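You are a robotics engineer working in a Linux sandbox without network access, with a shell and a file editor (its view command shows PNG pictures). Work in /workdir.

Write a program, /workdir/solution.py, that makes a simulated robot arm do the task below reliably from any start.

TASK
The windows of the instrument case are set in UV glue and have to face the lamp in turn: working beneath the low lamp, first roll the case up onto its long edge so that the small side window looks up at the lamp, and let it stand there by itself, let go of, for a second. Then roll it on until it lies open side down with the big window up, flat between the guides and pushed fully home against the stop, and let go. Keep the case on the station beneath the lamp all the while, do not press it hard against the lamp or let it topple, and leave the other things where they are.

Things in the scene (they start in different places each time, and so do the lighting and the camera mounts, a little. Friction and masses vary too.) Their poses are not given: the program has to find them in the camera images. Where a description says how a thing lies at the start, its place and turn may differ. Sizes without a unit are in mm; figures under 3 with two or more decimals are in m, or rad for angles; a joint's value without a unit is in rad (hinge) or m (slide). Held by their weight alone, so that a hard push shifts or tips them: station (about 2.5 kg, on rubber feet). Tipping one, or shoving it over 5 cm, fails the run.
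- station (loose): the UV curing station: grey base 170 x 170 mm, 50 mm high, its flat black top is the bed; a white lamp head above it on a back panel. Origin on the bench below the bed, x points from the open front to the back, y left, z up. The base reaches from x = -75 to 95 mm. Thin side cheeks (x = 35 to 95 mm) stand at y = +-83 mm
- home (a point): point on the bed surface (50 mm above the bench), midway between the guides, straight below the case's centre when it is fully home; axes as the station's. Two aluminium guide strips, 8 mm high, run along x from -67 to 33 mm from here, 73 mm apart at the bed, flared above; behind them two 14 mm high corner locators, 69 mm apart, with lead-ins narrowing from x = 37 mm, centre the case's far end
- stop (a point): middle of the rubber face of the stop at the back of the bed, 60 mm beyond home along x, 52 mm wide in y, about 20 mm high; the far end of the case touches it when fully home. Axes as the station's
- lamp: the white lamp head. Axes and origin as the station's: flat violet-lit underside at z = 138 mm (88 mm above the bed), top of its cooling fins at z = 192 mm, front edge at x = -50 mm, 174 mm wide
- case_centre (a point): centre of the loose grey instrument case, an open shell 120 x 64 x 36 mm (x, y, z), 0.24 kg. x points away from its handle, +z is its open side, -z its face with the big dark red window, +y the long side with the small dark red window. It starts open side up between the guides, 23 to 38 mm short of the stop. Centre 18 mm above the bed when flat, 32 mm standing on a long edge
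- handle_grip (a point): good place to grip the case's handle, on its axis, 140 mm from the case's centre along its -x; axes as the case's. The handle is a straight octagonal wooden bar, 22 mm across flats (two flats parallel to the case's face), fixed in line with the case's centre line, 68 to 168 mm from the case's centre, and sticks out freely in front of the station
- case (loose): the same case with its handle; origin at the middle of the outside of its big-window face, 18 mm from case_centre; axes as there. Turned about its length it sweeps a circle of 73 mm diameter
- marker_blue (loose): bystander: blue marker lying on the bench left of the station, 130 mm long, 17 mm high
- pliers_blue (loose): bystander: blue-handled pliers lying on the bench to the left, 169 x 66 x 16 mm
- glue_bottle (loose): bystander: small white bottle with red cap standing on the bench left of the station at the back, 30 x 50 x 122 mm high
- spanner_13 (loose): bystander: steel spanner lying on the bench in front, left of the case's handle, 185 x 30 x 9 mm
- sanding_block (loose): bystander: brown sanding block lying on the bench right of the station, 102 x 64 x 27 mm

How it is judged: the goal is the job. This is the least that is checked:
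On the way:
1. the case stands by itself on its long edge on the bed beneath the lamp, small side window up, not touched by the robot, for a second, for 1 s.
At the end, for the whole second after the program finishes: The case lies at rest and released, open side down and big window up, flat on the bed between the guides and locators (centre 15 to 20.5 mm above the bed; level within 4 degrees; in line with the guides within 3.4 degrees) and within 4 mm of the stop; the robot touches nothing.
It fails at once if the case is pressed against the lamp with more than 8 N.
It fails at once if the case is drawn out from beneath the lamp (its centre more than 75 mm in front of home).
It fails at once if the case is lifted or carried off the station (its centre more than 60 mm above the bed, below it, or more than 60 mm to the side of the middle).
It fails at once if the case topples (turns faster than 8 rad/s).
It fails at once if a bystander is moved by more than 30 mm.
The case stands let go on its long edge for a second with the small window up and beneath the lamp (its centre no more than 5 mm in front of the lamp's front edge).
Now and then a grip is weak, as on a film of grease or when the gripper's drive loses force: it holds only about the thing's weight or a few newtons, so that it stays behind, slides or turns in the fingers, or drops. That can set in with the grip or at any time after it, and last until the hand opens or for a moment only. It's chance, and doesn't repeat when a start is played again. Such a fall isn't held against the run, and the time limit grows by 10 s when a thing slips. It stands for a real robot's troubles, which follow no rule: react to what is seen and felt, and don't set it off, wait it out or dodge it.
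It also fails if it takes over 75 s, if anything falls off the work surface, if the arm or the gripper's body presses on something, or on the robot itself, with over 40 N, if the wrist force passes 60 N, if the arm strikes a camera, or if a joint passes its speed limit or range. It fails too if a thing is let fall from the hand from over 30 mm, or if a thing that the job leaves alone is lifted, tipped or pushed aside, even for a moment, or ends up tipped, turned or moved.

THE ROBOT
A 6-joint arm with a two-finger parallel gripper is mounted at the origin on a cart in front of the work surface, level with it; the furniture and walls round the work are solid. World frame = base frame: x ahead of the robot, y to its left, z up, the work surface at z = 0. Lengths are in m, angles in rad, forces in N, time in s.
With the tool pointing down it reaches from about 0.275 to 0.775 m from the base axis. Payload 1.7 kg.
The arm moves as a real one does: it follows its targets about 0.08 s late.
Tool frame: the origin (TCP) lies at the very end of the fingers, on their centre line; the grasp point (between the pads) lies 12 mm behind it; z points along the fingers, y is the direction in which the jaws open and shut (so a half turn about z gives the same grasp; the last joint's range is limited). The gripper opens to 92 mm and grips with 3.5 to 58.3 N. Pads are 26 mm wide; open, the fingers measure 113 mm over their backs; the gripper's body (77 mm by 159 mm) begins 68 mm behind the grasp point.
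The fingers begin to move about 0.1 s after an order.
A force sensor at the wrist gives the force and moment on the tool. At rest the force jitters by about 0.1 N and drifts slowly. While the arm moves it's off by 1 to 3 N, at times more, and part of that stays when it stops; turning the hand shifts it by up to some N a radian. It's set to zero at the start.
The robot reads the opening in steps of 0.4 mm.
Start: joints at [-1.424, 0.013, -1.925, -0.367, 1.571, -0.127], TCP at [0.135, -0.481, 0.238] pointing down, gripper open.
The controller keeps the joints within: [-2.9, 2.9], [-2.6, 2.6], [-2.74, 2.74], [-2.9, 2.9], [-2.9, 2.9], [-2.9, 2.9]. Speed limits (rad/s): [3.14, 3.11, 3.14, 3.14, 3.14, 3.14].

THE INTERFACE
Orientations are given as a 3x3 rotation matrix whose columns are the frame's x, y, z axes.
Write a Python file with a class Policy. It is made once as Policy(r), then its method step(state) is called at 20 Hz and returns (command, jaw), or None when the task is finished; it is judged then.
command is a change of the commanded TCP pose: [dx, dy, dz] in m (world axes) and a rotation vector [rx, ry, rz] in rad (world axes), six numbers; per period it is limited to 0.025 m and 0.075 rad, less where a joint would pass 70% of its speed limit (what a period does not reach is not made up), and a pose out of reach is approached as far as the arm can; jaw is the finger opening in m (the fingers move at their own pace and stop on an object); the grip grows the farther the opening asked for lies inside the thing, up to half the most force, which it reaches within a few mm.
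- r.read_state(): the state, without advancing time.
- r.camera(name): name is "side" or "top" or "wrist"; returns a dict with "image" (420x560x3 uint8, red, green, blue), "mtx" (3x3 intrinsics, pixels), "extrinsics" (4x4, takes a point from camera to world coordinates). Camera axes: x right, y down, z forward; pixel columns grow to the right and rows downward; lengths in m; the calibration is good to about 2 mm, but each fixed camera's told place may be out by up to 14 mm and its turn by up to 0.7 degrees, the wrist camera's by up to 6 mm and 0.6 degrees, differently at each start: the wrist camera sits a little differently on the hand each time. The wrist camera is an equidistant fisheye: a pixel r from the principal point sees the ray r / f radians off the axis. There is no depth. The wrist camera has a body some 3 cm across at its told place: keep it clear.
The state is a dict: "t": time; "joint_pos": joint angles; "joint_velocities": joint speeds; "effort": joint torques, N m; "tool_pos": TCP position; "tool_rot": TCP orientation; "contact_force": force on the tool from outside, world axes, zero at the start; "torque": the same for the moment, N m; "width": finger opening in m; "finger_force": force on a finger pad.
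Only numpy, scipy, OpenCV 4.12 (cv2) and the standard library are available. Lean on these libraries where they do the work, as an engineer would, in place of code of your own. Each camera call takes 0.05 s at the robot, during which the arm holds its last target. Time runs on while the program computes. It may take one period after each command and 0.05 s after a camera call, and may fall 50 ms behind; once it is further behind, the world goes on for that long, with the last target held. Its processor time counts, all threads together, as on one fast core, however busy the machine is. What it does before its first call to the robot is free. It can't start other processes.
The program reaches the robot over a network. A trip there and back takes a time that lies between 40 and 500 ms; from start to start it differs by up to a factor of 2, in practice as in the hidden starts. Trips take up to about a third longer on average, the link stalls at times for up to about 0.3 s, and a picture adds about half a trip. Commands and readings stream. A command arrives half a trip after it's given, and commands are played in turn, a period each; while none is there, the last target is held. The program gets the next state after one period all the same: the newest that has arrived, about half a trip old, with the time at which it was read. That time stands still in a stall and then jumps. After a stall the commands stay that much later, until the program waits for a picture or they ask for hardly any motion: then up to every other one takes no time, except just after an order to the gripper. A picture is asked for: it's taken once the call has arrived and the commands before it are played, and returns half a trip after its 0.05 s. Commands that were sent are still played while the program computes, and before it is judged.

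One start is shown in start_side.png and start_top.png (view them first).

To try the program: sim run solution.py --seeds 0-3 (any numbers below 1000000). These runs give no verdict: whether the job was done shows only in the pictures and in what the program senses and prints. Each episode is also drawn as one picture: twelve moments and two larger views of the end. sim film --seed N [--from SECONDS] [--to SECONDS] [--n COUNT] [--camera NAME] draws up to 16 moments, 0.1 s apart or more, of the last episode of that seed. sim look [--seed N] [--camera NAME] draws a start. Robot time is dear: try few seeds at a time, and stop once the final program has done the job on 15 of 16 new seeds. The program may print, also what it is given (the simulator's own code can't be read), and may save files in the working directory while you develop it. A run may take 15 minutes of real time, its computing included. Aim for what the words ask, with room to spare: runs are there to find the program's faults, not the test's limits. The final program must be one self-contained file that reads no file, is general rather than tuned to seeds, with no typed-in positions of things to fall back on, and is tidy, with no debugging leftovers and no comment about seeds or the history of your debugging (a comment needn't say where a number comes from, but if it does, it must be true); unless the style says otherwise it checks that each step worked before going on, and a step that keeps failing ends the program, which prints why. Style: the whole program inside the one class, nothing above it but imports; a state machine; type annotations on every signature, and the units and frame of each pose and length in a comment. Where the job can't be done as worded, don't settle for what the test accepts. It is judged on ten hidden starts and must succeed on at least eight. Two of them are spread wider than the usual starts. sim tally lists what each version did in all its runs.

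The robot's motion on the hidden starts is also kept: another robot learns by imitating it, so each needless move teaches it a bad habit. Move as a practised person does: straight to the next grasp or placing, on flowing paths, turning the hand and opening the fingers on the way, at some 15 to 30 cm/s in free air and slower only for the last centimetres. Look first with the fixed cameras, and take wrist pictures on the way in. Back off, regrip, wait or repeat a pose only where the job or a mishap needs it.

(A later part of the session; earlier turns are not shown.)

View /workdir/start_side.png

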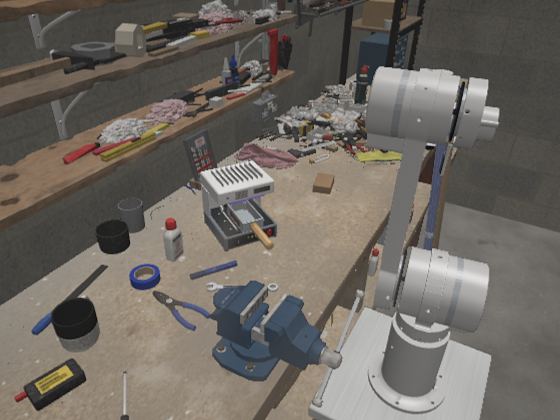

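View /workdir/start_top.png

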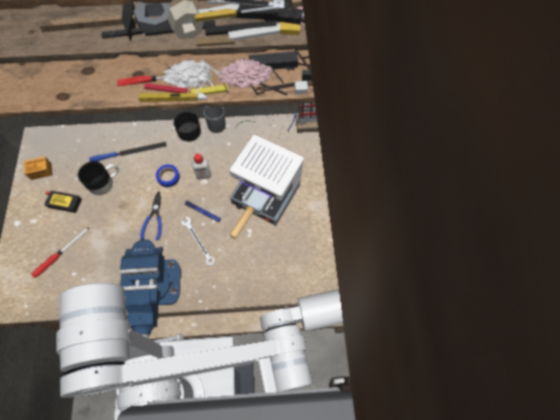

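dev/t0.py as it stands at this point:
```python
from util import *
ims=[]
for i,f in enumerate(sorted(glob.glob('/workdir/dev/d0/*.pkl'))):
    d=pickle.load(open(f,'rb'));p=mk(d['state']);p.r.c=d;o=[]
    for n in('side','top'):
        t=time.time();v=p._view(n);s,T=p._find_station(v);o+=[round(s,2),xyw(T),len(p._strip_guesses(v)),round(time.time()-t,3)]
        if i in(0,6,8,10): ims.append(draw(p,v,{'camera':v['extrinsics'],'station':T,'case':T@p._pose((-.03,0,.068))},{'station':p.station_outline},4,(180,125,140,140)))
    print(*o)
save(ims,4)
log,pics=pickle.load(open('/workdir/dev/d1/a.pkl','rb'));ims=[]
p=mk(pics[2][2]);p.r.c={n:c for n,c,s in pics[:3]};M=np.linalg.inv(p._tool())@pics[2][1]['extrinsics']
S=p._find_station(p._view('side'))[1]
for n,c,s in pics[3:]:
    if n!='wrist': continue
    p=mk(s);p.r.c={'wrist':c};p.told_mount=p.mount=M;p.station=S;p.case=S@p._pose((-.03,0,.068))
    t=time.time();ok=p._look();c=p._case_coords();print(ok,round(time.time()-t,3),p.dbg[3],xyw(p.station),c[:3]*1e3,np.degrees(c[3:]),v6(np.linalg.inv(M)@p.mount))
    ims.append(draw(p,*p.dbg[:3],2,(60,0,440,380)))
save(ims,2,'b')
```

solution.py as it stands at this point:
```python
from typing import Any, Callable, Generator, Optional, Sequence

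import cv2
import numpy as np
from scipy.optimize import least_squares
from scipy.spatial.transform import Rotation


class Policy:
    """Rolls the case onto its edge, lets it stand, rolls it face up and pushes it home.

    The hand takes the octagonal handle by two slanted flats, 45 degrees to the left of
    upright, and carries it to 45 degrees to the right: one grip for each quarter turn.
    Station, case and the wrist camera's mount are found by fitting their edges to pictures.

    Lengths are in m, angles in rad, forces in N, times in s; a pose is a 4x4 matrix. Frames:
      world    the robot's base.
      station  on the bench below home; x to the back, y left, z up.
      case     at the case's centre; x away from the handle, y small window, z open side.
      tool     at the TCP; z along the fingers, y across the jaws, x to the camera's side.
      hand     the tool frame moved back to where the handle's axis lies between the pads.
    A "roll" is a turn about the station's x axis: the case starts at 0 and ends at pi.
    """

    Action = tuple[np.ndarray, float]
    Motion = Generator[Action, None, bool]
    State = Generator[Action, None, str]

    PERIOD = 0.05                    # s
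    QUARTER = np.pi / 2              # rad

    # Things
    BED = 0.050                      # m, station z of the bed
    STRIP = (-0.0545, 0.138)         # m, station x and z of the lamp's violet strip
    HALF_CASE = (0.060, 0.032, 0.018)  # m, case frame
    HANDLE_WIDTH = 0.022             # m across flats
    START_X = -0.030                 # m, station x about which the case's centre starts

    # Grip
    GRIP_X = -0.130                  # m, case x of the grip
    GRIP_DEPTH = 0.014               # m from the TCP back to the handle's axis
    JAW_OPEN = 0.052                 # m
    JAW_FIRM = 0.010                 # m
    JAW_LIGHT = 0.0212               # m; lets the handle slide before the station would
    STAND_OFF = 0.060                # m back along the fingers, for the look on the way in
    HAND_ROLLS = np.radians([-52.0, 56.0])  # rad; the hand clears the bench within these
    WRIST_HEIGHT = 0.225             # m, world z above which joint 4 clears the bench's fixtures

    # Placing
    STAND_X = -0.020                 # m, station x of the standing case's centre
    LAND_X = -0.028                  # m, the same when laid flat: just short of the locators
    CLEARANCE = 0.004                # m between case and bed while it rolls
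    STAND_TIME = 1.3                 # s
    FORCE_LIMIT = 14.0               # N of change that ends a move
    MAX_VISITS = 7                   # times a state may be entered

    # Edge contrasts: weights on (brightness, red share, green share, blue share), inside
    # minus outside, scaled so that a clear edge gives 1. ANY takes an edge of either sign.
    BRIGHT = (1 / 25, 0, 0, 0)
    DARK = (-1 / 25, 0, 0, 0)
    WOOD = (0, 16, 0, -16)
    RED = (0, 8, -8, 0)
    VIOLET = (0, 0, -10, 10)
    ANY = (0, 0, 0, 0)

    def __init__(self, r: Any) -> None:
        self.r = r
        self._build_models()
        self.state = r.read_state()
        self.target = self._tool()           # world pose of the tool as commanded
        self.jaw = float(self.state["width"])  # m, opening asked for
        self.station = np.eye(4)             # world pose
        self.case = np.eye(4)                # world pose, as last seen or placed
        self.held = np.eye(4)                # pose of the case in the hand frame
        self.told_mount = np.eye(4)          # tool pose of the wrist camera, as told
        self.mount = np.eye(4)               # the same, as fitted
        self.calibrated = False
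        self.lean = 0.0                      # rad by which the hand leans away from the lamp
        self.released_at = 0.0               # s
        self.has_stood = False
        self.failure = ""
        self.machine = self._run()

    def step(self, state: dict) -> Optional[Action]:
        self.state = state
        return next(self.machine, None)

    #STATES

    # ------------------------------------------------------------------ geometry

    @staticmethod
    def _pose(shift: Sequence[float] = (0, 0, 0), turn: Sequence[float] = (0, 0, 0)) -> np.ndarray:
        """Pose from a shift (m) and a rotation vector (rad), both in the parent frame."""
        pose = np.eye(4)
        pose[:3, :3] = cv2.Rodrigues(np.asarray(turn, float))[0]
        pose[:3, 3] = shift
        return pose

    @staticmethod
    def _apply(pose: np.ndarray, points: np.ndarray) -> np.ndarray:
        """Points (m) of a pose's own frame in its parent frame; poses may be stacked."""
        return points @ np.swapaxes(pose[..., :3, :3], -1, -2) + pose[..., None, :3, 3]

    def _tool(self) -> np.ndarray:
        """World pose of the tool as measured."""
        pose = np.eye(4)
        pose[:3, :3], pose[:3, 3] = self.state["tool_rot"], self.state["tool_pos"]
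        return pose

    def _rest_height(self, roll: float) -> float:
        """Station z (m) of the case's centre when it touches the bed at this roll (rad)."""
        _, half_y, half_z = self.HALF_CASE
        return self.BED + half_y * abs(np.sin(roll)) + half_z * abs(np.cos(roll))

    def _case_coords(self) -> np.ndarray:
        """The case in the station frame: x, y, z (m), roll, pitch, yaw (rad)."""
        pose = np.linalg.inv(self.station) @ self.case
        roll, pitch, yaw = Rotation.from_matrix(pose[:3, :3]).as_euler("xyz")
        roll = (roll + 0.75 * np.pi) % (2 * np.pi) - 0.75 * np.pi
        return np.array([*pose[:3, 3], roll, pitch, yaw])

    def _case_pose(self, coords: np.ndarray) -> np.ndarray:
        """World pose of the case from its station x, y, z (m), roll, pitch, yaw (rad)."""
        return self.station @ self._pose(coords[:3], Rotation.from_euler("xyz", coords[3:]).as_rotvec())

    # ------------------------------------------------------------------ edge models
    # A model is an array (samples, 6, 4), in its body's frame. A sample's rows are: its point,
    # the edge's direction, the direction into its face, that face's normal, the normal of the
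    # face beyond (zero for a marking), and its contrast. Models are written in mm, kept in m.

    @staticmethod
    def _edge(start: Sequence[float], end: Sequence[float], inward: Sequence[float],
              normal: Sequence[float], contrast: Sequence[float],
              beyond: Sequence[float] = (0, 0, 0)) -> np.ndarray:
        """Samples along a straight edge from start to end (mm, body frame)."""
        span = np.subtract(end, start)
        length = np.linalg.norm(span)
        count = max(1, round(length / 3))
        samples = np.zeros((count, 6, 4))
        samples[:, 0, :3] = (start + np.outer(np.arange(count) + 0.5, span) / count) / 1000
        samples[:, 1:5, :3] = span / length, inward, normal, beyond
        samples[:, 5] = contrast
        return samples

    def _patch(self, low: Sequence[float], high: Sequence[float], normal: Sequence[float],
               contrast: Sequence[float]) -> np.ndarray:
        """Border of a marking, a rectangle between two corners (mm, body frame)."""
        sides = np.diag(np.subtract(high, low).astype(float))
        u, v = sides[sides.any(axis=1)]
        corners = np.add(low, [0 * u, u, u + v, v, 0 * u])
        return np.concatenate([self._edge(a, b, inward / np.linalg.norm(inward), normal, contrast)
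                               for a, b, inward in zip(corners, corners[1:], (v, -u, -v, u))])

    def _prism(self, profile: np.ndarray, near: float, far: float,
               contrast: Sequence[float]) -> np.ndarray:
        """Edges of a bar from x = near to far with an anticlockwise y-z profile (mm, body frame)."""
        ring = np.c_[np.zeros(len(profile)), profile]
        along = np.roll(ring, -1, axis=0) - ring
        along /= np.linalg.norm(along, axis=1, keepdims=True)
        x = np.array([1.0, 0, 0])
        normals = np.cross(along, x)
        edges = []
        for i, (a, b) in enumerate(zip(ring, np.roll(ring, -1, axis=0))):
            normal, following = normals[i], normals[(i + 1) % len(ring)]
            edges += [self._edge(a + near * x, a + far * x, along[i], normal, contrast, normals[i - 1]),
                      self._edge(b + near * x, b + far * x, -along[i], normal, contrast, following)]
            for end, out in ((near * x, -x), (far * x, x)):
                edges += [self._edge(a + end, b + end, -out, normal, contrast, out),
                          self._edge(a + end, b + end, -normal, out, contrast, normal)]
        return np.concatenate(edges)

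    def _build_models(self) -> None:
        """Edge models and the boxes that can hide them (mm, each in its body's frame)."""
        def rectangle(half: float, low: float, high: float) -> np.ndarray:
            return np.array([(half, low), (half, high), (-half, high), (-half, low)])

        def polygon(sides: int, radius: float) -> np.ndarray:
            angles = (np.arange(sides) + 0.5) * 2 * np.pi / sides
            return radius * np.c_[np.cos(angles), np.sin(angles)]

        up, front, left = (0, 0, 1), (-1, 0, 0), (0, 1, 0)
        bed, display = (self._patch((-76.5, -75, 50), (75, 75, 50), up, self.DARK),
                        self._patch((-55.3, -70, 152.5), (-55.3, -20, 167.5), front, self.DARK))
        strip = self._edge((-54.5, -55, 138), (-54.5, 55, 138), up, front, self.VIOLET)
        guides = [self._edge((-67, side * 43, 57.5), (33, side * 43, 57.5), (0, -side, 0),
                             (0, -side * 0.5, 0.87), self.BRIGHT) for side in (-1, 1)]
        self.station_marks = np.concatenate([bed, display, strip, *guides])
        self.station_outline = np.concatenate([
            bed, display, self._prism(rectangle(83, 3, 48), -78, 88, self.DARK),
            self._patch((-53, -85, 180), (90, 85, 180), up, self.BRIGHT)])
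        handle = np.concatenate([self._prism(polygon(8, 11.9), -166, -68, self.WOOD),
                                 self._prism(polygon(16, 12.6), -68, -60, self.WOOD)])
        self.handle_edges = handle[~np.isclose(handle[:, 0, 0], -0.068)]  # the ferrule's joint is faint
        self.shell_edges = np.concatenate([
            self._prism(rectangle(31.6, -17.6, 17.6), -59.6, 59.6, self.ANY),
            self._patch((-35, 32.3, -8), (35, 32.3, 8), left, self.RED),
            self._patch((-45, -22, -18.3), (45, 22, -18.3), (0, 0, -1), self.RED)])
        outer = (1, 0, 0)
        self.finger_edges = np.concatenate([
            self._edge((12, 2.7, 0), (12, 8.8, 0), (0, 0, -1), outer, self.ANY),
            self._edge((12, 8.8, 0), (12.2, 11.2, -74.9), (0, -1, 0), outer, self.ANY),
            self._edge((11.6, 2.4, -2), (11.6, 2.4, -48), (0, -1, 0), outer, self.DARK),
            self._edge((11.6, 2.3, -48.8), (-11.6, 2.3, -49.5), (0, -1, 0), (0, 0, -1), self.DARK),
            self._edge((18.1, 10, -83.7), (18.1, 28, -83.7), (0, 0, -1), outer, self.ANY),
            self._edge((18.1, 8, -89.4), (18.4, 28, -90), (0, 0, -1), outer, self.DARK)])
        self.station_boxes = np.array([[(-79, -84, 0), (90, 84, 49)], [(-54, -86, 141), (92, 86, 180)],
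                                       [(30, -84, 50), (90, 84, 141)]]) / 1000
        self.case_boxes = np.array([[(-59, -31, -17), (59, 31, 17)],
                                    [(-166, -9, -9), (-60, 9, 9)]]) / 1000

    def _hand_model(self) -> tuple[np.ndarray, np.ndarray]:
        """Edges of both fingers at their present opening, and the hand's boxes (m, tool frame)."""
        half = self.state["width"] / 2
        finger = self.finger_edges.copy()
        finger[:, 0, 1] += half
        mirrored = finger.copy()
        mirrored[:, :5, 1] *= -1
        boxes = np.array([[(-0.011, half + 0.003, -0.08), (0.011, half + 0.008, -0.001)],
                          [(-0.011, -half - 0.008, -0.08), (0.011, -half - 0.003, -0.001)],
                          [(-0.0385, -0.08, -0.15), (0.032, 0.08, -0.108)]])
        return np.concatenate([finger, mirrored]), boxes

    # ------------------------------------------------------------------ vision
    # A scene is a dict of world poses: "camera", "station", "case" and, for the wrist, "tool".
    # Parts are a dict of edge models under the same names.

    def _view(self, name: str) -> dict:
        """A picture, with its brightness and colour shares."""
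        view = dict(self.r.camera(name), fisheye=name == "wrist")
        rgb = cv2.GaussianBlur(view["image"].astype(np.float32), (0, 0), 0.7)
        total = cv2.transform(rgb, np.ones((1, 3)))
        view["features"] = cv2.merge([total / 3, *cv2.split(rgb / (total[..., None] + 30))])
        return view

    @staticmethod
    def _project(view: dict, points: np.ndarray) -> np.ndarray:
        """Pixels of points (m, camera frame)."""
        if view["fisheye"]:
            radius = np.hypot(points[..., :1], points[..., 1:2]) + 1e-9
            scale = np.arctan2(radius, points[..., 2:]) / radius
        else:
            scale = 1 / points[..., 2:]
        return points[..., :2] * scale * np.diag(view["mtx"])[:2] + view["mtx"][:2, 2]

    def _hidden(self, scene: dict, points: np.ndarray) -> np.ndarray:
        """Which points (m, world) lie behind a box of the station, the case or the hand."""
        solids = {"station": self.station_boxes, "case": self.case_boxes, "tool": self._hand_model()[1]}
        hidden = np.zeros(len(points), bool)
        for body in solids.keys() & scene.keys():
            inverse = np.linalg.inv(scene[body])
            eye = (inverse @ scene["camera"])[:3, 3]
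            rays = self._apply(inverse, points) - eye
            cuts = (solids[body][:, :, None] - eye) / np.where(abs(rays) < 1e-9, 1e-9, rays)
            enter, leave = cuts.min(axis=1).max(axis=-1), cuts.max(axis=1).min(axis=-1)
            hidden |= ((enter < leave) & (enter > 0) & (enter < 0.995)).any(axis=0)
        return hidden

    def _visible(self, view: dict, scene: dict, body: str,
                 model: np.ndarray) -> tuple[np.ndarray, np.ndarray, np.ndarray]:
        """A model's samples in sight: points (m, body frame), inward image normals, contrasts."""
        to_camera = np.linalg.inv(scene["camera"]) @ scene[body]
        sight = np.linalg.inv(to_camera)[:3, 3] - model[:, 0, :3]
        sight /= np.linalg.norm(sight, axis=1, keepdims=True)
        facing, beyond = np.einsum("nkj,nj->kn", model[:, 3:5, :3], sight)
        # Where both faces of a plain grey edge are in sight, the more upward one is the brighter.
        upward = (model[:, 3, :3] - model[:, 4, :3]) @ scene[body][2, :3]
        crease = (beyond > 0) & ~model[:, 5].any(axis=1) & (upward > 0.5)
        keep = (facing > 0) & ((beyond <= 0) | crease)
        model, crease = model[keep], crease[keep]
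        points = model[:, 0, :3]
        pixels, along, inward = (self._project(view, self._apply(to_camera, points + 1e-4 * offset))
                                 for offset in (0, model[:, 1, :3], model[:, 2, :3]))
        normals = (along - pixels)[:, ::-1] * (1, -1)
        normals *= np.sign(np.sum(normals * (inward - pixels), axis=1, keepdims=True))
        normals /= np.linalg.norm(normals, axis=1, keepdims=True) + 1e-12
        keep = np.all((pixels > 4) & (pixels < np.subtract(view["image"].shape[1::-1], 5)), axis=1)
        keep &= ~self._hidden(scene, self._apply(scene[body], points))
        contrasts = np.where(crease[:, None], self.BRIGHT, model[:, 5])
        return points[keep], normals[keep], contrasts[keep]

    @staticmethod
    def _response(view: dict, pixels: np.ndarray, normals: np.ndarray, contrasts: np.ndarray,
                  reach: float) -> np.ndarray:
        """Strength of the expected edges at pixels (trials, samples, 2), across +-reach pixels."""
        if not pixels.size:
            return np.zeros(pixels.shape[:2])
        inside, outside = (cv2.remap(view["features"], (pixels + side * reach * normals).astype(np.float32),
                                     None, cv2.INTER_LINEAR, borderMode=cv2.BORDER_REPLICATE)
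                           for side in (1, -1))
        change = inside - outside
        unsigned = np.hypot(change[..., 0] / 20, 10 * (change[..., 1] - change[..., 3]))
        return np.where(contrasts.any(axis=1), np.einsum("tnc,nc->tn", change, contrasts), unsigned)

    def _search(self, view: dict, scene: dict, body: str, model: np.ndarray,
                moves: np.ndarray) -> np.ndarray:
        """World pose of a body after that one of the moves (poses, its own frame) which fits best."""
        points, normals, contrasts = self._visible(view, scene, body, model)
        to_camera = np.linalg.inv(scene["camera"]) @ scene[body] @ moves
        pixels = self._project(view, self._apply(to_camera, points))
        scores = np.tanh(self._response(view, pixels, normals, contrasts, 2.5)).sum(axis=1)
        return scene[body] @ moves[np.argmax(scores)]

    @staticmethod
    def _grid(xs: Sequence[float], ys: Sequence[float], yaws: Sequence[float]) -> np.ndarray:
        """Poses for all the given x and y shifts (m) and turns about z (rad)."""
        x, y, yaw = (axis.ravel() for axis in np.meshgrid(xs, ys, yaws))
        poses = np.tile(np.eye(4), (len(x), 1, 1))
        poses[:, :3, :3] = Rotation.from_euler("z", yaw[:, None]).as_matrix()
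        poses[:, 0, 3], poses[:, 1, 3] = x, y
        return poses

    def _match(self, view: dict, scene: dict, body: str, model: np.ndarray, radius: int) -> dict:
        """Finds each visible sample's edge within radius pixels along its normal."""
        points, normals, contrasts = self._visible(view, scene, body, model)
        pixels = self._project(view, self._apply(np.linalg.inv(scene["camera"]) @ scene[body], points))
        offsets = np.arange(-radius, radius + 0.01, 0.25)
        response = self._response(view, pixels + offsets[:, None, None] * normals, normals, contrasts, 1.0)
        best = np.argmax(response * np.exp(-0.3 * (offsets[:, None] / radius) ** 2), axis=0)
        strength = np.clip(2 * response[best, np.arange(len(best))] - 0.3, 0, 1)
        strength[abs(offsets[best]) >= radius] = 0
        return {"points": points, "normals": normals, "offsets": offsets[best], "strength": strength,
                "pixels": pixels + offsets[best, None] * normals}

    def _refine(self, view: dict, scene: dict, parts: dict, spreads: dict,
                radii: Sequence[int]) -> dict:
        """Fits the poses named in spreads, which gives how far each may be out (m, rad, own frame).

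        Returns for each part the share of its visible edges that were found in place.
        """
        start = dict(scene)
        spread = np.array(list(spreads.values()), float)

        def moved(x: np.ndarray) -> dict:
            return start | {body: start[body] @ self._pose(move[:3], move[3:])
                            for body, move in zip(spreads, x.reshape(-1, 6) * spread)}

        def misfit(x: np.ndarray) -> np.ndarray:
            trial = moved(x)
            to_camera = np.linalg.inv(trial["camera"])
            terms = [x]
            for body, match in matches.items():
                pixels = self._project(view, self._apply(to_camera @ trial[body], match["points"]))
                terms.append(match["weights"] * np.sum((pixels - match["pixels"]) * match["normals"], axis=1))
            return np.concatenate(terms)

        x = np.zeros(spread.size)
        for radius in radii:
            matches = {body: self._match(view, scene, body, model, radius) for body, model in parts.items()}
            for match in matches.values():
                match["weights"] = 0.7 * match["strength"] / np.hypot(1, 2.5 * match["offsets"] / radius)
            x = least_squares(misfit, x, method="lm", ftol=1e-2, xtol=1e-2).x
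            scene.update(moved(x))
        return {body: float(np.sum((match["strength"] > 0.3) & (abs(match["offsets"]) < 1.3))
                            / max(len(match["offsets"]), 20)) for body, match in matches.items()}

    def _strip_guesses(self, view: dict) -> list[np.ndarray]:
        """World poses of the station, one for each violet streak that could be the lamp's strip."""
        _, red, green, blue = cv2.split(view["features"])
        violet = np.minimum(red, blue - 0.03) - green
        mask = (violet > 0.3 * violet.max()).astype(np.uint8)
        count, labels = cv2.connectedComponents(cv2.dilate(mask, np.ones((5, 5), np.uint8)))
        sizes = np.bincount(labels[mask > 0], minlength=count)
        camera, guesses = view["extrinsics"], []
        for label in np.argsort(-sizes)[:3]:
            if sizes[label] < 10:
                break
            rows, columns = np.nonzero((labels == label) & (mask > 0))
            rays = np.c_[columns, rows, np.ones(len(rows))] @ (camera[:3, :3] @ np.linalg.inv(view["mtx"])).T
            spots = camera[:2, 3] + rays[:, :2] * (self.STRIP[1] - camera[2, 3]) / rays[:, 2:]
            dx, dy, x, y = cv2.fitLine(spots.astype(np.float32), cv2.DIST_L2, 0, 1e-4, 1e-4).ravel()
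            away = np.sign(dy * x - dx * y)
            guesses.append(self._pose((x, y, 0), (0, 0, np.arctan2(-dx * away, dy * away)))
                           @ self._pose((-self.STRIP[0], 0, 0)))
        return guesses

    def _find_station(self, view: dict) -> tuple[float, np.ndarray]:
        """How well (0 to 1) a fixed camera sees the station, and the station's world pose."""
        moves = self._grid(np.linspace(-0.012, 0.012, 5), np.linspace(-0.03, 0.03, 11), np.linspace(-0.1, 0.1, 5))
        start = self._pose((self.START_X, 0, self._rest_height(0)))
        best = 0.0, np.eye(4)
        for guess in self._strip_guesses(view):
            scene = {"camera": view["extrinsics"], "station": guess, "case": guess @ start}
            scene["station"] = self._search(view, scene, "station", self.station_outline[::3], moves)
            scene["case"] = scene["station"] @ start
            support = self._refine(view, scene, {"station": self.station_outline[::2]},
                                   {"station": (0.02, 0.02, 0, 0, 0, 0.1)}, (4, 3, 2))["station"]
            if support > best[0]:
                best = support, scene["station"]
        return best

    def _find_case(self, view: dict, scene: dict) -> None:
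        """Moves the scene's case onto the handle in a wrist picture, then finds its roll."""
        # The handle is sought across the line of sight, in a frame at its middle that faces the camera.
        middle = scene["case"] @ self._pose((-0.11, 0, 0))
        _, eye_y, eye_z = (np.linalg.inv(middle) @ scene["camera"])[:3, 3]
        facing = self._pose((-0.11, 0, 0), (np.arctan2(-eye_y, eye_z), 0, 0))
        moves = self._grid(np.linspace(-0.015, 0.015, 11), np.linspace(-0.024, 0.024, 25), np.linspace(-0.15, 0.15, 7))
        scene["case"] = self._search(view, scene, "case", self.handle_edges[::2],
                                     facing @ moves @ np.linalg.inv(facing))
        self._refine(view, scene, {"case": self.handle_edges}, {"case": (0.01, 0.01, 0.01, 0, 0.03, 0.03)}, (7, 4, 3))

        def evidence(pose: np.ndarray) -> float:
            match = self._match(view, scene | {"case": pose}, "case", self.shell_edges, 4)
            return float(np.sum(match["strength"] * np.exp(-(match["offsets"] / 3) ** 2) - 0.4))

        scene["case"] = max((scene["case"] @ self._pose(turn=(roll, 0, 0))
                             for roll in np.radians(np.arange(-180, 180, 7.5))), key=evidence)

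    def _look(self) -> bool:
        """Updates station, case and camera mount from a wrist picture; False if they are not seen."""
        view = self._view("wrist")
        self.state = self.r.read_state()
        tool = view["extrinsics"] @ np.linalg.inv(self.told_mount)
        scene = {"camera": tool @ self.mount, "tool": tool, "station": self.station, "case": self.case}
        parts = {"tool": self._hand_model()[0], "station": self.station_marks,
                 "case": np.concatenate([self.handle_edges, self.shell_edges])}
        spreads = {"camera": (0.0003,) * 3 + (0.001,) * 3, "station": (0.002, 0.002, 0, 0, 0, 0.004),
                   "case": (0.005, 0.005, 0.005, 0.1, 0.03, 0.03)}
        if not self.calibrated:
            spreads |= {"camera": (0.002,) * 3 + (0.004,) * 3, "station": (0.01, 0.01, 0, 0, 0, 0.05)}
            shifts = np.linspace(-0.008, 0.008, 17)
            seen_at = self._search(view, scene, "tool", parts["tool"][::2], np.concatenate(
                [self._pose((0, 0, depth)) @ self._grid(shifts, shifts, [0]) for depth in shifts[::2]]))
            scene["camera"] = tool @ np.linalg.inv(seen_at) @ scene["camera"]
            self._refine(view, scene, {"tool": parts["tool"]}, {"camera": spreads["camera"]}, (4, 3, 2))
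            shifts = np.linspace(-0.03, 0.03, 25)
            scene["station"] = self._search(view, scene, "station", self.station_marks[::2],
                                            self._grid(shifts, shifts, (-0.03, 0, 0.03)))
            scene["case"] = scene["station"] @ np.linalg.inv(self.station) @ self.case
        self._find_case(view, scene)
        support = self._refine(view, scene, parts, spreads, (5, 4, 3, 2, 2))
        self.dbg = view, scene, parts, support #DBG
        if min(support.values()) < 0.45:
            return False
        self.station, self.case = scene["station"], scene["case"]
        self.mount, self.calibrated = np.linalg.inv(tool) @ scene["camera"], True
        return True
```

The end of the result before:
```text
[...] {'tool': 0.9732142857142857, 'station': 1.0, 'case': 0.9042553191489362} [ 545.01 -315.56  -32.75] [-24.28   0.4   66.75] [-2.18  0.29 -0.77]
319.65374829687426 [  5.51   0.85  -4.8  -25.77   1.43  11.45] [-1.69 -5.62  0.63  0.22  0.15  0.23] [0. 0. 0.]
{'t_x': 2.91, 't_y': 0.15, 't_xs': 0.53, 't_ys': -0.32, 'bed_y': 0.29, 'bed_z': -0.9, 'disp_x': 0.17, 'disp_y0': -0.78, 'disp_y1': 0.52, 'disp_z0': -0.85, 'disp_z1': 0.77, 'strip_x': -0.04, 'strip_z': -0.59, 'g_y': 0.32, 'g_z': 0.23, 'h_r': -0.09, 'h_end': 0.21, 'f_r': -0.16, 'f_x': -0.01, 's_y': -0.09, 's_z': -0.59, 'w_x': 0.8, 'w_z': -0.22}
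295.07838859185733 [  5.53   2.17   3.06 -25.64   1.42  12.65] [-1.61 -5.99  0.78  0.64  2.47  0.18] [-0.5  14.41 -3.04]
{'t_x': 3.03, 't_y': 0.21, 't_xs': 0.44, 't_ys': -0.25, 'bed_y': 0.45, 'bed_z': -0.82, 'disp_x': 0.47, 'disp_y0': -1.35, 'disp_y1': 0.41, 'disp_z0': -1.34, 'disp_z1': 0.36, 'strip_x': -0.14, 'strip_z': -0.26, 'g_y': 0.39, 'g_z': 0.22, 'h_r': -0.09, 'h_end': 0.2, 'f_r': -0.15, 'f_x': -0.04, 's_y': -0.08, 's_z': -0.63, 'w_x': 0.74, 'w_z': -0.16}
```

```bash
cd /workdir; python3 - <<'E'
s=open('solution.py').read()
for a,b in [("(-76.5, -75, 50), (75, 75, 50)","(-76.5, -75.3, 49.2), (75, 75.3, 49.2)"),("(-55.3, -70, 152.5), (-55.3, -20, 167.5)","(-55.3, -70.7, 151.8), (-55.3, -19.5, 168.2)"),("polygon(8, 11.9)","polygon(8, 11.8)"),("polygon(16, 12.6)","polygon(16, 12.5)"),("rectangle(31.6, -17.6, 17.6)","rectangle(31.5, -17.2, 17.2)"),("side * 43, 57.5","side * 43.3, 57.7"),("(-35, 32.3, -8)","(-34.3, 32.3, -8)"),
("    GRIP_X = -0.130                  # m, case x of the grip\n","    CAMERA_X = -0.078                # m, case x of the wrist camera, which keeps it off the lamp\n"),
("STAND_X = -0.020 ","STAND_X = -0.017 "),
("    # Grip\n","    # Arm: from the TCP back to joint 5, from there to joint 4, and the arm's sideways offset (m)\n    TOOL_LENGTH, WRIST_LENGTH, ARM_OFFSET = 0.224, 0.199, 0.063\n\n    # Grip\n"),
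("        self.released_at = 0.0               # s\n","        self.released_at = 0.0               # s\n")]:
    assert a in s,a
    s=s.replace(a,b)
s=s.replace("    #STATES\n",'''    # ------------------------------------------------------------------ states
    # Each state yields its commands and returns the name of the next state.

    def _run(self) -> Generator[Action, None, None]:
        states = {"survey": self._survey, "approach": self._approach, "grasp": self._grasp,
                  "roll": self._roll, "check": self._check, "push": self._push,
                  "release": self._release, "swing": self._swing, "leave": self._leave}
        visits = dict.fromkeys(states, 0)
        name = "survey"
        while name != "done":
            visits[name] += 1
            if visits[name] > self.MAX_VISITS:
                print(f"Giving up at '{name}': {self.failure}.")
                return
            name = yield from states[name]()

    def _retry(self, why: str, name: str) -> str:
        """Notes what went wrong and names the state that deals with it."""
        self.failure = why
        print(f"{self.state['t']:.1f} s: {why}; going to '{name}'.")
        return name

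    def _survey(self) -> State:
        """Finds the station with the fixed cameras."""
        sightings = [self._find_station(self._view(name)) for name in ("side", "top")]
        poses = np.array([pose for support, pose in sightings if support > 0.55])
        if not len(poses):
            yield from self._hold(0.2)
            return self._retry("the fixed cameras do not see the station", "survey")
        self.station = self._pose(poses[:, :3, 3].mean(axis=0),
                                  Rotation.from_matrix(poses[:, :3, :3]).mean().as_rotvec())
        self.case = self.station @ self._pose((self.START_X, 0, self._rest_height(0)))
        camera = self.r.camera("wrist")["extrinsics"]
        self.state = self.r.read_state()
        self.mount = self.told_mount = np.linalg.inv(self._tool()) @ camera
        # Leaning away from the lamp shows more of the case and shortens the lever, but lowers the wrist.
        for self.lean in np.radians(np.arange(10, -3, -1)):
            if self._wrist_height(self._grasp_pose()) > self.WRIST_HEIGHT:
                break
        return "approach"

    def _approach(self) -> State:
        """Brings the open hand to just short of the handle and looks."""
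        self.jaw = self.JAW_OPEN
        yield from self._move(self._grasp_pose() @ self._pose((0, 0, -self.STAND_OFF)))
        if not self._look():
            return self._retry("the wrist camera does not see the case", "approach")
        return "leave" if self._finished() else "grasp"

    def _grasp(self) -> State:
        """Takes the handle by the flats from which the next quarter turn can be made."""
        hand = self._grasp_pose()
        if not (yield from self._move(hand)):
            return self._retry("the fingers met something on the way to the handle", "approach")
        self.jaw = self.JAW_FIRM
        yield from self._hold(2.0, until=self._holding)
        if not self._holding():
            return self._retry("the fingers did not close on the handle", "release")
        self.held = np.linalg.inv(hand) @ self.case
        return "push" if self.has_stood and self._resting_on(2) else "roll"

    def _roll(self) -> State:
        """Turns the case about its axis, just clear of the bed, onto the best face within reach."""
        start = self._case_coords()
        turns = np.arange(-1, 4) * self.QUARTER - start[3]
        low, high = self.HAND_ROLLS - self._hand_roll()
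        turns = turns[(turns > low) & (turns < high)]
        roll = start[3] + turns[np.argmin(abs(start[3] + turns - self._goal_face() * self.QUARTER))]
        on_edge = round(roll / self.QUARTER) % 2
        end = np.array([self.STAND_X if on_edge else self.LAND_X, 0, 0, roll, 0, 0])
        start[2] -= self._rest_height(start[3])
        aside = not on_edge and abs(roll - start[3]) < 0.5 and abs(start[1]) > 0.004
        lift = self.GUIDE_CLEARANCE if aside else self.CLEARANCE

        def path(u: float) -> np.ndarray:
            coords = start + (end - start) * self._ease(u)
            coords[2] += self._rest_height(coords[3]) + lift * self._ease(min(1, 3.5 * u, 3.5 * (1 - u)))
            return self._case_pose(coords) @ np.linalg.inv(self.held)

        duration = max(1.0, abs(roll - start[3]) / self.TURN_SPEED)
        if not (yield from self._follow(path, duration, lambda: not self._holding())):
            self._retry("the case caught on something or turned in the fingers", "check")
        self.case = self._hand() @ self.held
        return "check"

    def _check(self) -> State:
        """Looks whether the case, still in the hand, is down on a face and safe to let go."""
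        if not self._look():
            return self._retry("the wrist camera does not see the case in the hand", "check")
        self.held = np.linalg.inv(self._hand()) @ self.case
        face = round(self._case_coords()[3] / self.QUARTER)
        if self.state["width"] < self.HANDLE_WIDTH - 0.004:
            return self._retry("the handle slid out of the fingers", "release")
        if not self._resting_on(face):
            return self._retry("the case is not down on the bed", "roll")
        if face != self._goal_face():
            return self._retry("the case lies on another face than meant", "release")
        return "push" if self.has_stood else "release"

    def _push(self) -> State:
        """Slides the case along the guides until the stop is felt."""
        start = self._case_coords()
        travel = self.OVERTRAVEL - start[0]
        along = self.station[:3, 0]
        force, hand = self.state["contact_force"], self._hand()
        self.jaw = self.JAW_LIGHT
        quick = max(0.0, travel - self.CREEP_DISTANCE)
        duration = max(0.6, (travel - quick) / self.CREEP_SPEED)

        def path(u: float) -> np.ndarray:
            gone = quick * self._ease(min(1, 1.5 * u)) + (travel - quick) * u
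            return self._pose(along * gone) @ hand

        def pressing() -> bool:
            return (force - self.state["contact_force"]) @ along > self.STOP_FORCE

        yield from self._follow(path, duration, pressing)
        yield from self._hold(1.0) #DBG
        self.case = self._case_pose(np.r_[0, start[1:]])
        return "release"

    def _release(self) -> State:
        """Opens the fingers, gently at first; after a push, looks whether the job is done."""
        for self.jaw in (0.0215, 0.0225, 0.0235, 0.0245):
            yield self._command(self._hand())
        self.jaw = self.JAW_OPEN
        yield from self._hold(0.2)
        self.released_at = self.state["t"]
        if not self.has_stood and self._resting_on(1):
            return "swing"
        yield from self._hold(2.0, until=lambda: self.state["width"] > self.JAW_OPEN - 0.001)
        if self._look():
            if self._finished():
                return "leave"
            if np.linalg.norm((np.linalg.inv(self._hand()) @ self._grasp_pose())[1:3, 3]) < 0.008:
                return self._retry("the case is not home", "swing")
        yield from self._move(self._hand() @ self._pose((0, 0, -self.STAND_OFF)))
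        return self._retry("the handle is no longer between the fingers", "approach")

    def _swing(self) -> State:
        """Turns the open hand back about the handle while the case stands, then looks."""
        yield from self._move(self._grasp_pose(standing_counts=True))
        yield from self._hold(self.released_at + self.STAND_TIME - self.state["t"])
        if not self._look():
            return self._retry("the wrist camera does not see the case", "approach")
        untouched = self.state["width"] > self.JAW_OPEN - 0.002
        if untouched and self._resting_on(1) and self._case_coords()[0] > self.STAND_X - 0.02:
            self.has_stood = True
        return "grasp"

    def _leave(self) -> State:
        """Draws the hand off the handle."""
        yield from self._move(self._hand() @ self._pose((-0.01, 0, -0.05)))
        print("Done: the case has stood on its edge and lies face up against the stop.")
        return "done"

    # ------------------------------------------------------------------ judging and planning

    def _goal_face(self) -> int:
        """Quarter turns of roll at which the case is wanted next."""
        return 2 if self.has_stood else 1

    def _resting_on(self, face: int) -> bool:
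        """Whether the case is down on the bed, between the guides, at this many quarter turns."""
        _, y, z, roll, pitch, yaw = self._case_coords()
        wanted = face * self.QUARTER
        return bool(abs(roll - wanted) < np.radians(4) and abs(pitch) < np.radians(2.5)
                    and abs(z - self._rest_height(wanted)) < 0.003
                    and abs(y) + 0.06 * abs(yaw) < (0.017 if face % 2 else 0.007))

    def _finished(self) -> bool:
        x, *_, yaw = self._case_coords()
        return self.has_stood and self._resting_on(2) and x > -0.002 and abs(yaw) < np.radians(2.8)

    def _holding(self) -> bool:
        """Whether the fingers are closed on two flats of the handle."""
        return abs(self.state["width"] - self.HANDLE_WIDTH) < 0.0012 and self.state["finger_force"] > 1.0

    def _hand(self) -> np.ndarray:
        """World pose of the hand as commanded."""
        return self.target @ self._pose((0, 0, -self.GRIP_DEPTH))

    def _hand_roll(self) -> float:
        """Roll of the hand (rad): 0 when upright, positive when tilted to the station's right."""
        _, y, z = self.station[:3, :3].T @ self.target[:3, 1]
        return float(np.arctan2(-z, -y))

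    def _grasp_pose(self, standing_counts: bool = False) -> np.ndarray:
        """World pose of the hand on the handle, tilted against the way the case has to turn.

        With standing_counts, a case on its edge is taken to have stood by the time of the grasp.
        """
        roll = self._case_coords()[3]
        face = round(roll / self.QUARTER)
        goal = 2 if standing_counts and self._resting_on(1) else self._goal_face()
        wanted = -np.sign(goal - face) * self.QUARTER / 2 if goal != face else self._hand_roll()
        flats = roll + np.arange(-8, 9) * self.QUARTER / 2
        flats = flats[(flats > self.HAND_ROLLS[0]) & (flats < self.HAND_ROLLS[1])]
        hand_roll = flats[np.argmin(abs(flats - wanted))]
        upright = self._pose(turn=(0, -self.lean, 0)) @ self._pose(turn=(np.pi, 0, 0))
        camera_ahead = (upright @ self._pose((0, 0, self.GRIP_DEPTH)) @ self.told_mount)[0, 3]
        return self.case @ self._pose((self.CAMERA_X - camera_ahead, 0, 0), (hand_roll - roll, 0, 0)) @ upright

    def _wrist_height(self, hand: np.ndarray) -> float:
        """World z (m) of joint 4 for a world pose of the hand."""
        fingers = hand[:3, 2]
        x, y, z = hand[:3, 3] - (self.TOOL_LENGTH - self.GRIP_DEPTH) * fingers
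        bearing = np.arctan2(y, x) - np.arcsin(self.ARM_OFFSET / np.hypot(x, y))
        link = np.cross(fingers, (-np.sin(bearing), np.cos(bearing), 0))
        return z - self.WRIST_LENGTH * link[2] / np.linalg.norm(link)

    # ------------------------------------------------------------------ motion

    @staticmethod
    def _ease(u: float) -> float:
        """Share of the way at share u of the time, starting and ending at rest."""
        return u * u * (3 - 2 * u)

    def _command(self, hand: np.ndarray) -> Action:
        """The command that takes the hand to a world pose."""
        tool = hand @ self._pose((0, 0, self.GRIP_DEPTH))
        turn = Rotation.from_matrix(tool[:3, :3] @ self.target[:3, :3].T).as_rotvec()
        command = np.r_[tool[:3, 3] - self.target[:3, 3], turn]
        self.target = tool
        return command, float(self.jaw)

    def _hold(self, duration: float, until: Callable[[], bool] = lambda: False) -> Motion:
        """Keeps the hand still for a time (s), or until something is the case."""
        for _ in range(round(duration / self.PERIOD)):
            if until():
                break
            yield np.zeros(6), float(self.jaw)
        return True

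    def _follow(self, path: Callable[[float], np.ndarray], duration: float,
                alarm: Callable[[], bool] = lambda: False) -> Motion:
        """Takes the hand along world poses path(0..1) in a time (s); False if force or alarm ends it."""
        force = self.state["contact_force"]
        for u in np.linspace(0, 1, round(duration / self.PERIOD) + 1)[1:]:
            if alarm() or np.linalg.norm(self.state["contact_force"] - force) > self.FORCE_LIMIT:
                return False
            yield self._command(path(u))
        return True

    def _move(self, goal: np.ndarray) -> Motion:
        """Takes the hand straight to a world pose."""
        start = self._hand()
        shift = goal[:3, 3] - start[:3, 3]
        turn = Rotation.from_matrix(start[:3, :3].T @ goal[:3, :3]).as_rotvec()
        distance, angle = np.linalg.norm(shift), np.linalg.norm(turn)
        duration = max(distance / self.SPEED, np.sqrt(6 * distance / self.ACCELERATION),
                       angle / self.TURN_SPEED, 2 * self.PERIOD)
        return (yield from self._follow(
            lambda u: self._pose(shift * self._ease(u)) @ start @ self._pose(turn=turn * self._ease(u)), duration))
''')
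s=s.replace('''    STAND_TIME = 1.3                 # s
''','''    GUIDE_CLEARANCE = 0.010          # m, the same when it has to cross a guide
    STAND_TIME = 1.3                 # s
    OVERTRAVEL = 0.003               # m past where the stop is seen, if it is not felt before
    CREEP_DISTANCE = 0.010           # m, the slow last part of the push
    STOP_FORCE = 5.0                 # N

    # Motion
    SPEED = 0.21                     # m/s, mean
    ACCELERATION = 0.8               # m/s^2
    TURN_SPEED = 0.85                # rad/s, mean
    CREEP_SPEED = 0.008              # m/s
''')
s=s.replace("shifts = np.linspace(-0.03, 0.03, 25)","shifts = np.linspace(-0.036, 0.036, 25)")
open('solution.py','w').write(s)
E
cat > dev/wrap.py <<'E'
import sys
src=open('/workdir/solution.py').read()
tag=sys.argv[1]; extra=open(sys.argv[2]).read() if len(sys.argv)>2 else ''
open('/workdir/dev/run.py','w').write(src+'''
import pickle,time,os
Base=Policy
class Rec:
    def __init__(s,r,o): s.r=r;s.o=o
    def read_state(s): return s.r.read_state()
    def camera(s,n):
        c=s.r.camera(n);s.o.pics.append((n,c,s.r.read_state()));return c
class Policy(Base):
    def __init__(s,r):
        s.pics=[];s.log=[];s.looks=[];s.nm='';s.fn='/workdir/dev/%s/%%d.pkl'%%time.time_ns();os.makedirs(os.path.dirname(s.fn),exist_ok=True)
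        np.set_printoptions(precision=1,suppress=True,linewidth=200);print(s.fn)
        super().__init__(Rec(r,s))
        for n in 'survey approach grasp roll check push release swing leave'.split():
            def w(n=n,f=getattr(s,'_'+n)):
                s.nm=n;s.seq=getattr(s,'seq','')+' %%s@%%.1f'%%(n,s.state['t']);return f()
            setattr(s,'_'+n,w)
    def _look(s):
        pre={k:getattr(s,k) for k in('station','case','mount','told_mount','calibrated')};t=time.process_time()
        ok=super()._look();c=s._case_coords();t=time.process_time()-t
        s.looks.append((s.nm,pre,s.pics[-1][1],s.state,s.station,s.case,s.mount))
        print('%%.1f %%s'%%(s.state['t'],s.nm),ok,c[:3]*1e3,np.degrees(c[3:]),'st',s.station[:2,3]*1e3,'%%.1f'%%np.degrees(np.arctan2(s.station[1,0],s.station[0,0])),'cpu %%.2f'%%t,'lean %%.0f'%%np.degrees(s.lean),[round(v,2) for v in s.sup.values()])
        return ok
    def _refine(s,*a):
        s.sup=super()._refine(*a);return s.sup
    def step(s,st):
        a=super().step(st);s.log.append((s.nm,st,s.target,s.jaw))
        if a is None:
            print(s.seq);pickle.dump((s.log,s.pics,s.looks),open(s.fn,'wb'))
        return a
'''%tag+extra)
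E
python3 dev/wrap.py r1; sim run dev/run.py --seeds 0
```

```text
seed 0: stopped at 5.98 s: the program stopped with an error, or used up its computing time (5.98 s, 0.18 s of it while the program computed)
  peaks (forces smoothed over 0.04 s; joint_speed as a share of its limit): {'wrist_N': 2.28, 'joint_speed': 0.42}
  printed:
    Traceback (most recent call last):
    ValueError: could not convert string to float: 'r'
    /workdir/dev/r1/1799218042527993922.pkl
    2.7 approach True [-24.8  -2.5  62.8] [ 0.1  1.8 -0.7] st [ 546.6 -317.2] -32.8 cpu 0.70 lean 9 [0.99, 0.84, 0.94]
    6.0 check True [-15.8  -4.9  87.3] [90.3  0.1 -0.2] st [ 546.4 -315.7] -32.8 cpu 0.59 lean 9 [0.94, 0.64, 0.95]
    6.0 s: the case is not down on the bed; going to 'roll'.
seed 0 drawn, picture: /workdir/pics/film_17_0.png
1 run
```

View /workdir/pics/film_17_0.png

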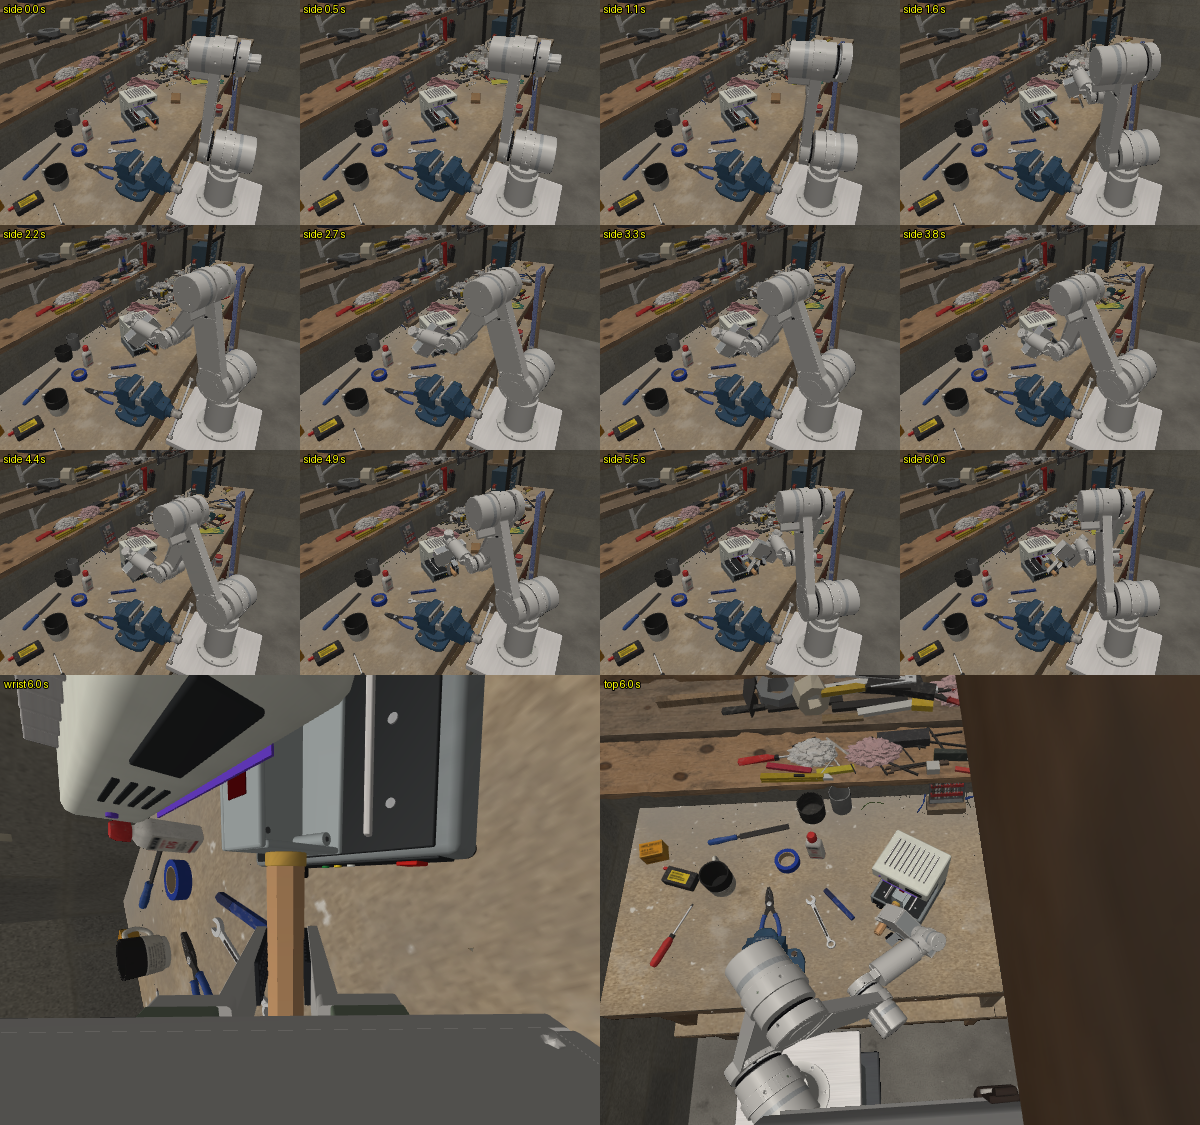

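```bash
cd /workdir; python3 - <<'E'
s=open('solution.py').read()
def rep(a,b):
    global s
    assert a in s,a
    s=s.replace(a,b)
rep('''        if not self._look():
            return self._retry("the wrist camera does not see the case in the hand", "check")''','''        if not self._look():
            yield from self._hold(0.2)
            return self._retry("the wrist camera does not see the case in the hand", "check")''')
rep('''which gives how far each may be out (m, rad, own frame).

''','''which gives how far each may be out.

        Spreads are three shifts (m) and three turns (rad) along the station's axes.
''')
rep('''        def moved(x: np.ndarray) -> dict:
            return start | {body: start[body] @ self._pose(move[:3], move[3:])
                            for body, move in zip(spreads, x.reshape(-1, 6) * spread)}
''','''        def moved(x: np.ndarray) -> dict:
            trial = dict(start)
            for body, (shift, turn) in zip(spreads, (x.reshape(-1, 6) * spread).reshape(-1, 2, 3) @ axes.T):
                trial[body] = self._pose(turn=turn) @ start[body]
                trial[body][:3, 3] = start[body][:3, 3] + shift
            return trial
''')
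rep("        start = dict(scene)\n","        start, axes = dict(scene), scene[\"station\"][:3, :3]\n")
rep('''        self.dbg = view, scene, parts, support #DBG
        if min(support.values()) < 0.45:
            return False
        self.station, self.case = scene["station"], scene["case"]
''','''        self.dbg = view, scene, parts, support #DBG
        if min(support.values()) < 0.45:
            return False
        self.station, self.case = scene["station"], scene["case"]
        self.free = self._case_coords() #DBG
        self._seat_case(view, scene, parts, spreads)
''')
s+='''
    def _seat_case(self, view: dict, scene: dict, parts: dict, spreads: dict) -> None:
        """One picture tells distance poorly, so a case that seems to lie on the bed is refitted onto it."""
        coords = self._case_coords()
        square = round(coords[3] / self.QUARTER) * self.QUARTER
        if abs(coords[3] - square) < np.radians(4):
            coords[3] = square
        height = self._rest_height(coords[3])
        if abs(coords[2] - height) > 0.008 or abs(coords[4]) > np.radians(3.5):
            return
        # The case's near end is slid along its line of sight to the height at which it rests.
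        to_station = np.linalg.inv(self.station)
        eye = (to_station @ scene["camera"])[:3, 3]
        near_end = self._apply(to_station @ self.case, np.array([[-0.06, 0, 0]]))[0]
        near_end += (eye - near_end) * (height - near_end[2]) / (eye[2] - near_end[2])
        yaw = coords[5]
        seated = scene | {"case": self._case_pose(np.r_[near_end, coords[3], 0, yaw]) @ self._pose((0.06, 0, 0))}
        support = self._refine(view, seated, parts, spreads | {"case": (0.005, 0.005, 0, 0, 0, 0.03)}, (5, 3, 2, 2))
        if support["case"] > 0.6:
            scene.update(seated)
            self.station, self.case = scene["station"], scene["case"]
'''
open('solution.py','w').write(s)
s=open('dev/wrap.py').read()
rep("        return ok\n","        print('      free',s.free[:3]*1e3,np.degrees(s.free[3:]));pickle.dump((s.log,s.pics,s.looks),open(s.fn,'wb'))\n        return ok\n")
open('dev/wrap.py','w').write(s)
E
OMP_NUM_THREADS=1 python3 dev/t0.py | tail -6; python3 dev/wrap.py r1; sim run dev/run.py --seeds 0
```

```text
True 0.925 {'tool': 0.9732142857142857, 'station': 0.9870967741935484, 'case': 0.9033816425120773} [ 546.51 -317.63  -33.1 ] [-25.49   1.59  68.  ] [0.   0.   0.57] [-2.12 -3.01  2.23  0.19  0.4   0.45]
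True 0.821 {'tool': 0.9910714285714286, 'station': 0.8235294117647058, 'case': 0.93717277486911} [ 546.51 -317.15  -33.23] [-25.42   1.71  68.  ] [0. 0. 1.] [-2.16 -3.21  2.7   0.08  0.37  0.4 ]
True 0.734 {'tool': 1.0, 'station': 0.9137931034482759, 'case': 0.937888198757764} [ 546.44 -317.25  -33.11] [-25.37   1.66  68.  ] [0.  0.  0.8] [-2.39 -3.2   2.59  0.08  0.47  0.39]
True 0.752 {'tool': 1.0, 'station': 0.9024390243902439, 'case': 0.9595375722543352} [ 546.79 -316.52  -32.69] [-25.6    1.65  68.  ] [0.   0.   0.41] [-2.56 -2.75  2.78  0.29  0.53  0.32]
True 0.741 {'tool': 0.9642857142857143, 'station': 1.0, 'case': 0.9024390243902439} [ 546.84 -315.49  -32.82] [-26.67  -3.27  71.14] [-5.79  0.    0.04] [-1.94 -3.25  2.65  0.08  0.28  0.35]
True 0.789 {'tool': 0.9732142857142857, 'station': 0.9764705882352941, 'case': 0.8936170212765957} [ 545.72 -314.89  -32.54] [-24.69   0.45  68.  ] [ 0.    0.   -0.41] [-1.52 -3.46  2.4   0.03  0.16  0.4 ]
seed 0: ran (42.96 s, 3.17 s of it while the program computed)
  peaks (forces smoothed over 0.04 s; joint_speed as a share of its limit): {'wrist_N': 12.38, 'joint_speed': 0.43}
  printed:
    /workdir/dev/r1/1799218174115208279.pkl
    2.7 approach True [-25.2   1.7  68. ] [0.  0.  0.8] st [ 546.5 -317.3] -33.0 cpu 1.00 lean 9 [0.99, 0.96, 0.91]
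          free [-24.9  -2.2  63.1] [ 0.5  1.7 -0.6]
    6.0 check True [-13.5   0.1  82. ] [90.   0.  -0.1] st [ 546.1 -315.1] -32.9 cpu 0.71 lean 9 [1.0, 0.6, 0.84]
          free [-14.7  -0.9  83. ] [90.6  1.4  1.2]
    8.6 swing True [-15.8  -2.   82. ] [-90.    0.   -0.6] st [ 546.3 -317.1] -32.6 cpu 0.81 lean 9 [0.98, 0.77, 0.91]
          free [-15.9  -1.4  82.1] [-91.5   0.2  -0.4]
    11.2 check True [-29.3  -2.7  68. ] [ 0.   0.  -0.8] st [ 547.4 -315.6] -32.6 cpu 0.68 lean 9 [0.98, 0.59, 0.92]
          free [-29.5  -3.5  68.4] [-1.1  0.6 -0.3]
    11.2 s: the case lies on another face than meant; going to 'release'.
    12.2 release True [-28.5  -3.3  68. ] [ 0.   0.  -0.5] st [ 547.4 -315.6] -32.5 cpu 0.56 lean 9 [0.97, 0.57, 0.99]
          free [-28.4  -2.5  67.2] [-0.1  0.1 -0.4]
    12.2 s: the case is not home; going to 'swing'.
    14.3 swing True [-28.4  -1.4  68. ] [0.  0.  0.6] st [ 546.7 -317.5] -33.2 cpu 0.70 lean 9 [0.98, 0.86, 0.88]
          free [-28.3  -1.7  67.7] [-1.   0.2  0.3]
    16.9 check True [-17.7   0.2  82. ] [90.   0.  -0.5] st [ 546.3 -315.5] -32.9 cpu 0.54 lean 9 [0.92, 0.72, 0.88]
          free [-18.4   0.8  81.3] [90.2  1.1  0.6]
    19.4 swing True [-17.2  -0.3  82. ] [-90.    0.   -0.6] st [ 546.5 -317. ] -32.7 cpu 0.56 lean 9 [0.98, 0.83, 0.9]
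          free [-17.2   0.4  82.2] [-91.9  -0.   -0.2]
    22.1 check True [-27.9  -2.9  68. ] [ 0.   0.  -0.9] st [ 547.3 -315.6] -32.5 cpu 0.65 lean 9 [0.99, 0.58, 0.97]
          free [-27.9  -1.9  65.5] [-2.   1.  -0.5]
    22.1 s: the case lies on another face than meant; going to 'release'.
    23.0 release True [-27.9  -3.1  68. ] [ 0.   0.  -0.7] st [ 547.4 -315.6] -32.5 cpu 0.51 lean 9 [0.97, 0.57, 0.99]
          free [-27.6   0.9  63.3] [-0.6  0.9 -0.2]
    23.0 s: the case is not home; going to 'swing'.
    25.2 swing True [-27.9  -1.3  68. ] [0.  0.  0.3] st [ 546.7 -317.5] -33.1 cpu 0.75 lean 9 [0.96, 0.86, 1.0]
          free [-27.3  -3.7  63.7] [ 0.3  1.  -0.2]
    27.8 check True [-18.    1.9  82. ] [90.   0.   0.2] st [ 546.5 -316.1] -32.9 cpu 0.92 lean 9 [0.86, 0.8, 0.95]
          free [-18.3   3.7  79.9] [90.8  1.3  1.6]
    30.4 swing True [-17.3  -0.2  82. ] [-90.    0.   -0.1] st [ 547.  -316.9] -32.8 cpu 0.69 lean 9 [0.86, 0.85, 0.91]
          free [-17.6   0.9  83.1] [-91.2   0.   -0. ]
    33.1 check True [-28.2  -2.5  68. ] [ 0.   0.  -0.9] st [ 547.3 -315.8] -32.5 cpu 0.67 lean 9 [0.99, 0.6, 0.92]
          free [-28.3  -2.8  68.1] [-0.5  0.1 -0.8]
    33.1 s: the case lies on another face than meant; going to 'release'.
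    34.0 release True [-28.1  -2.5  68. ] [ 0.   0.  -0.9] st [ 547.4 -315.7] -32.5 cpu 0.61 lean 9 [0.99, 0.59, 0.92]
          free [-28.1  -1.9  67.5] [ 0.1  0.1 -0.8]
    34.0 s: the case is not home; going to 'swing'.
    36.2 swing True [-28.1  -0.5  68. ] [0.  0.  0.3] st [ 546.7 -317.5] -33.2 cpu 0.64 lean 9 [0.98, 0.87, 0.87]
          free [-27.9  -0.9  67.8] [-1.   0.2 -0.2]
    38.9 check True [-17.9  -0.3  82. ] [90.   0.  -0.7] st [ 546.3 -315.6] -32.9 cpu 0.68 lean 9 [0.9, 0.73, 0.88]
          free [-18.6   0.3  81.4] [90.2  1.2  0.7]
    41.5 swing True [-17.2  -0.5  82. ] [-90.    0.   -0.5] st [ 546.5 -317. ] -32.7 cpu 0.59 lean 9 [0.98, 0.83, 0.9]
          free [-17.3   0.4  82.4] [-91.8   0.   -0.2]
    Giving up at 'grasp': the case is not home.
     survey@0.0 approach@0.4 grasp@2.7 roll@4.0 check@5.8 release@6.0 swing@6.6 grasp@8.6 roll@9.2 check@11.1 release@11.2 swing@12.2 grasp@14.3 roll@14.9 check@16.8 release@16.9 swing@17.4 grasp@19.4 roll@20.1 check@21.9 release@22.1 swing@23.0 grasp@25.2 roll@25.8 check@27.6 release@27.8 swing@28.4 grasp@30.4 roll@31.1 check@33.0 release@33.1 swing@34.0 grasp@36.2 roll@36.9 check@38.7 release@38.9 swing@39.5
seed 0 drawn, picture: /workdir/pics/film_18_0.png
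1 run
```

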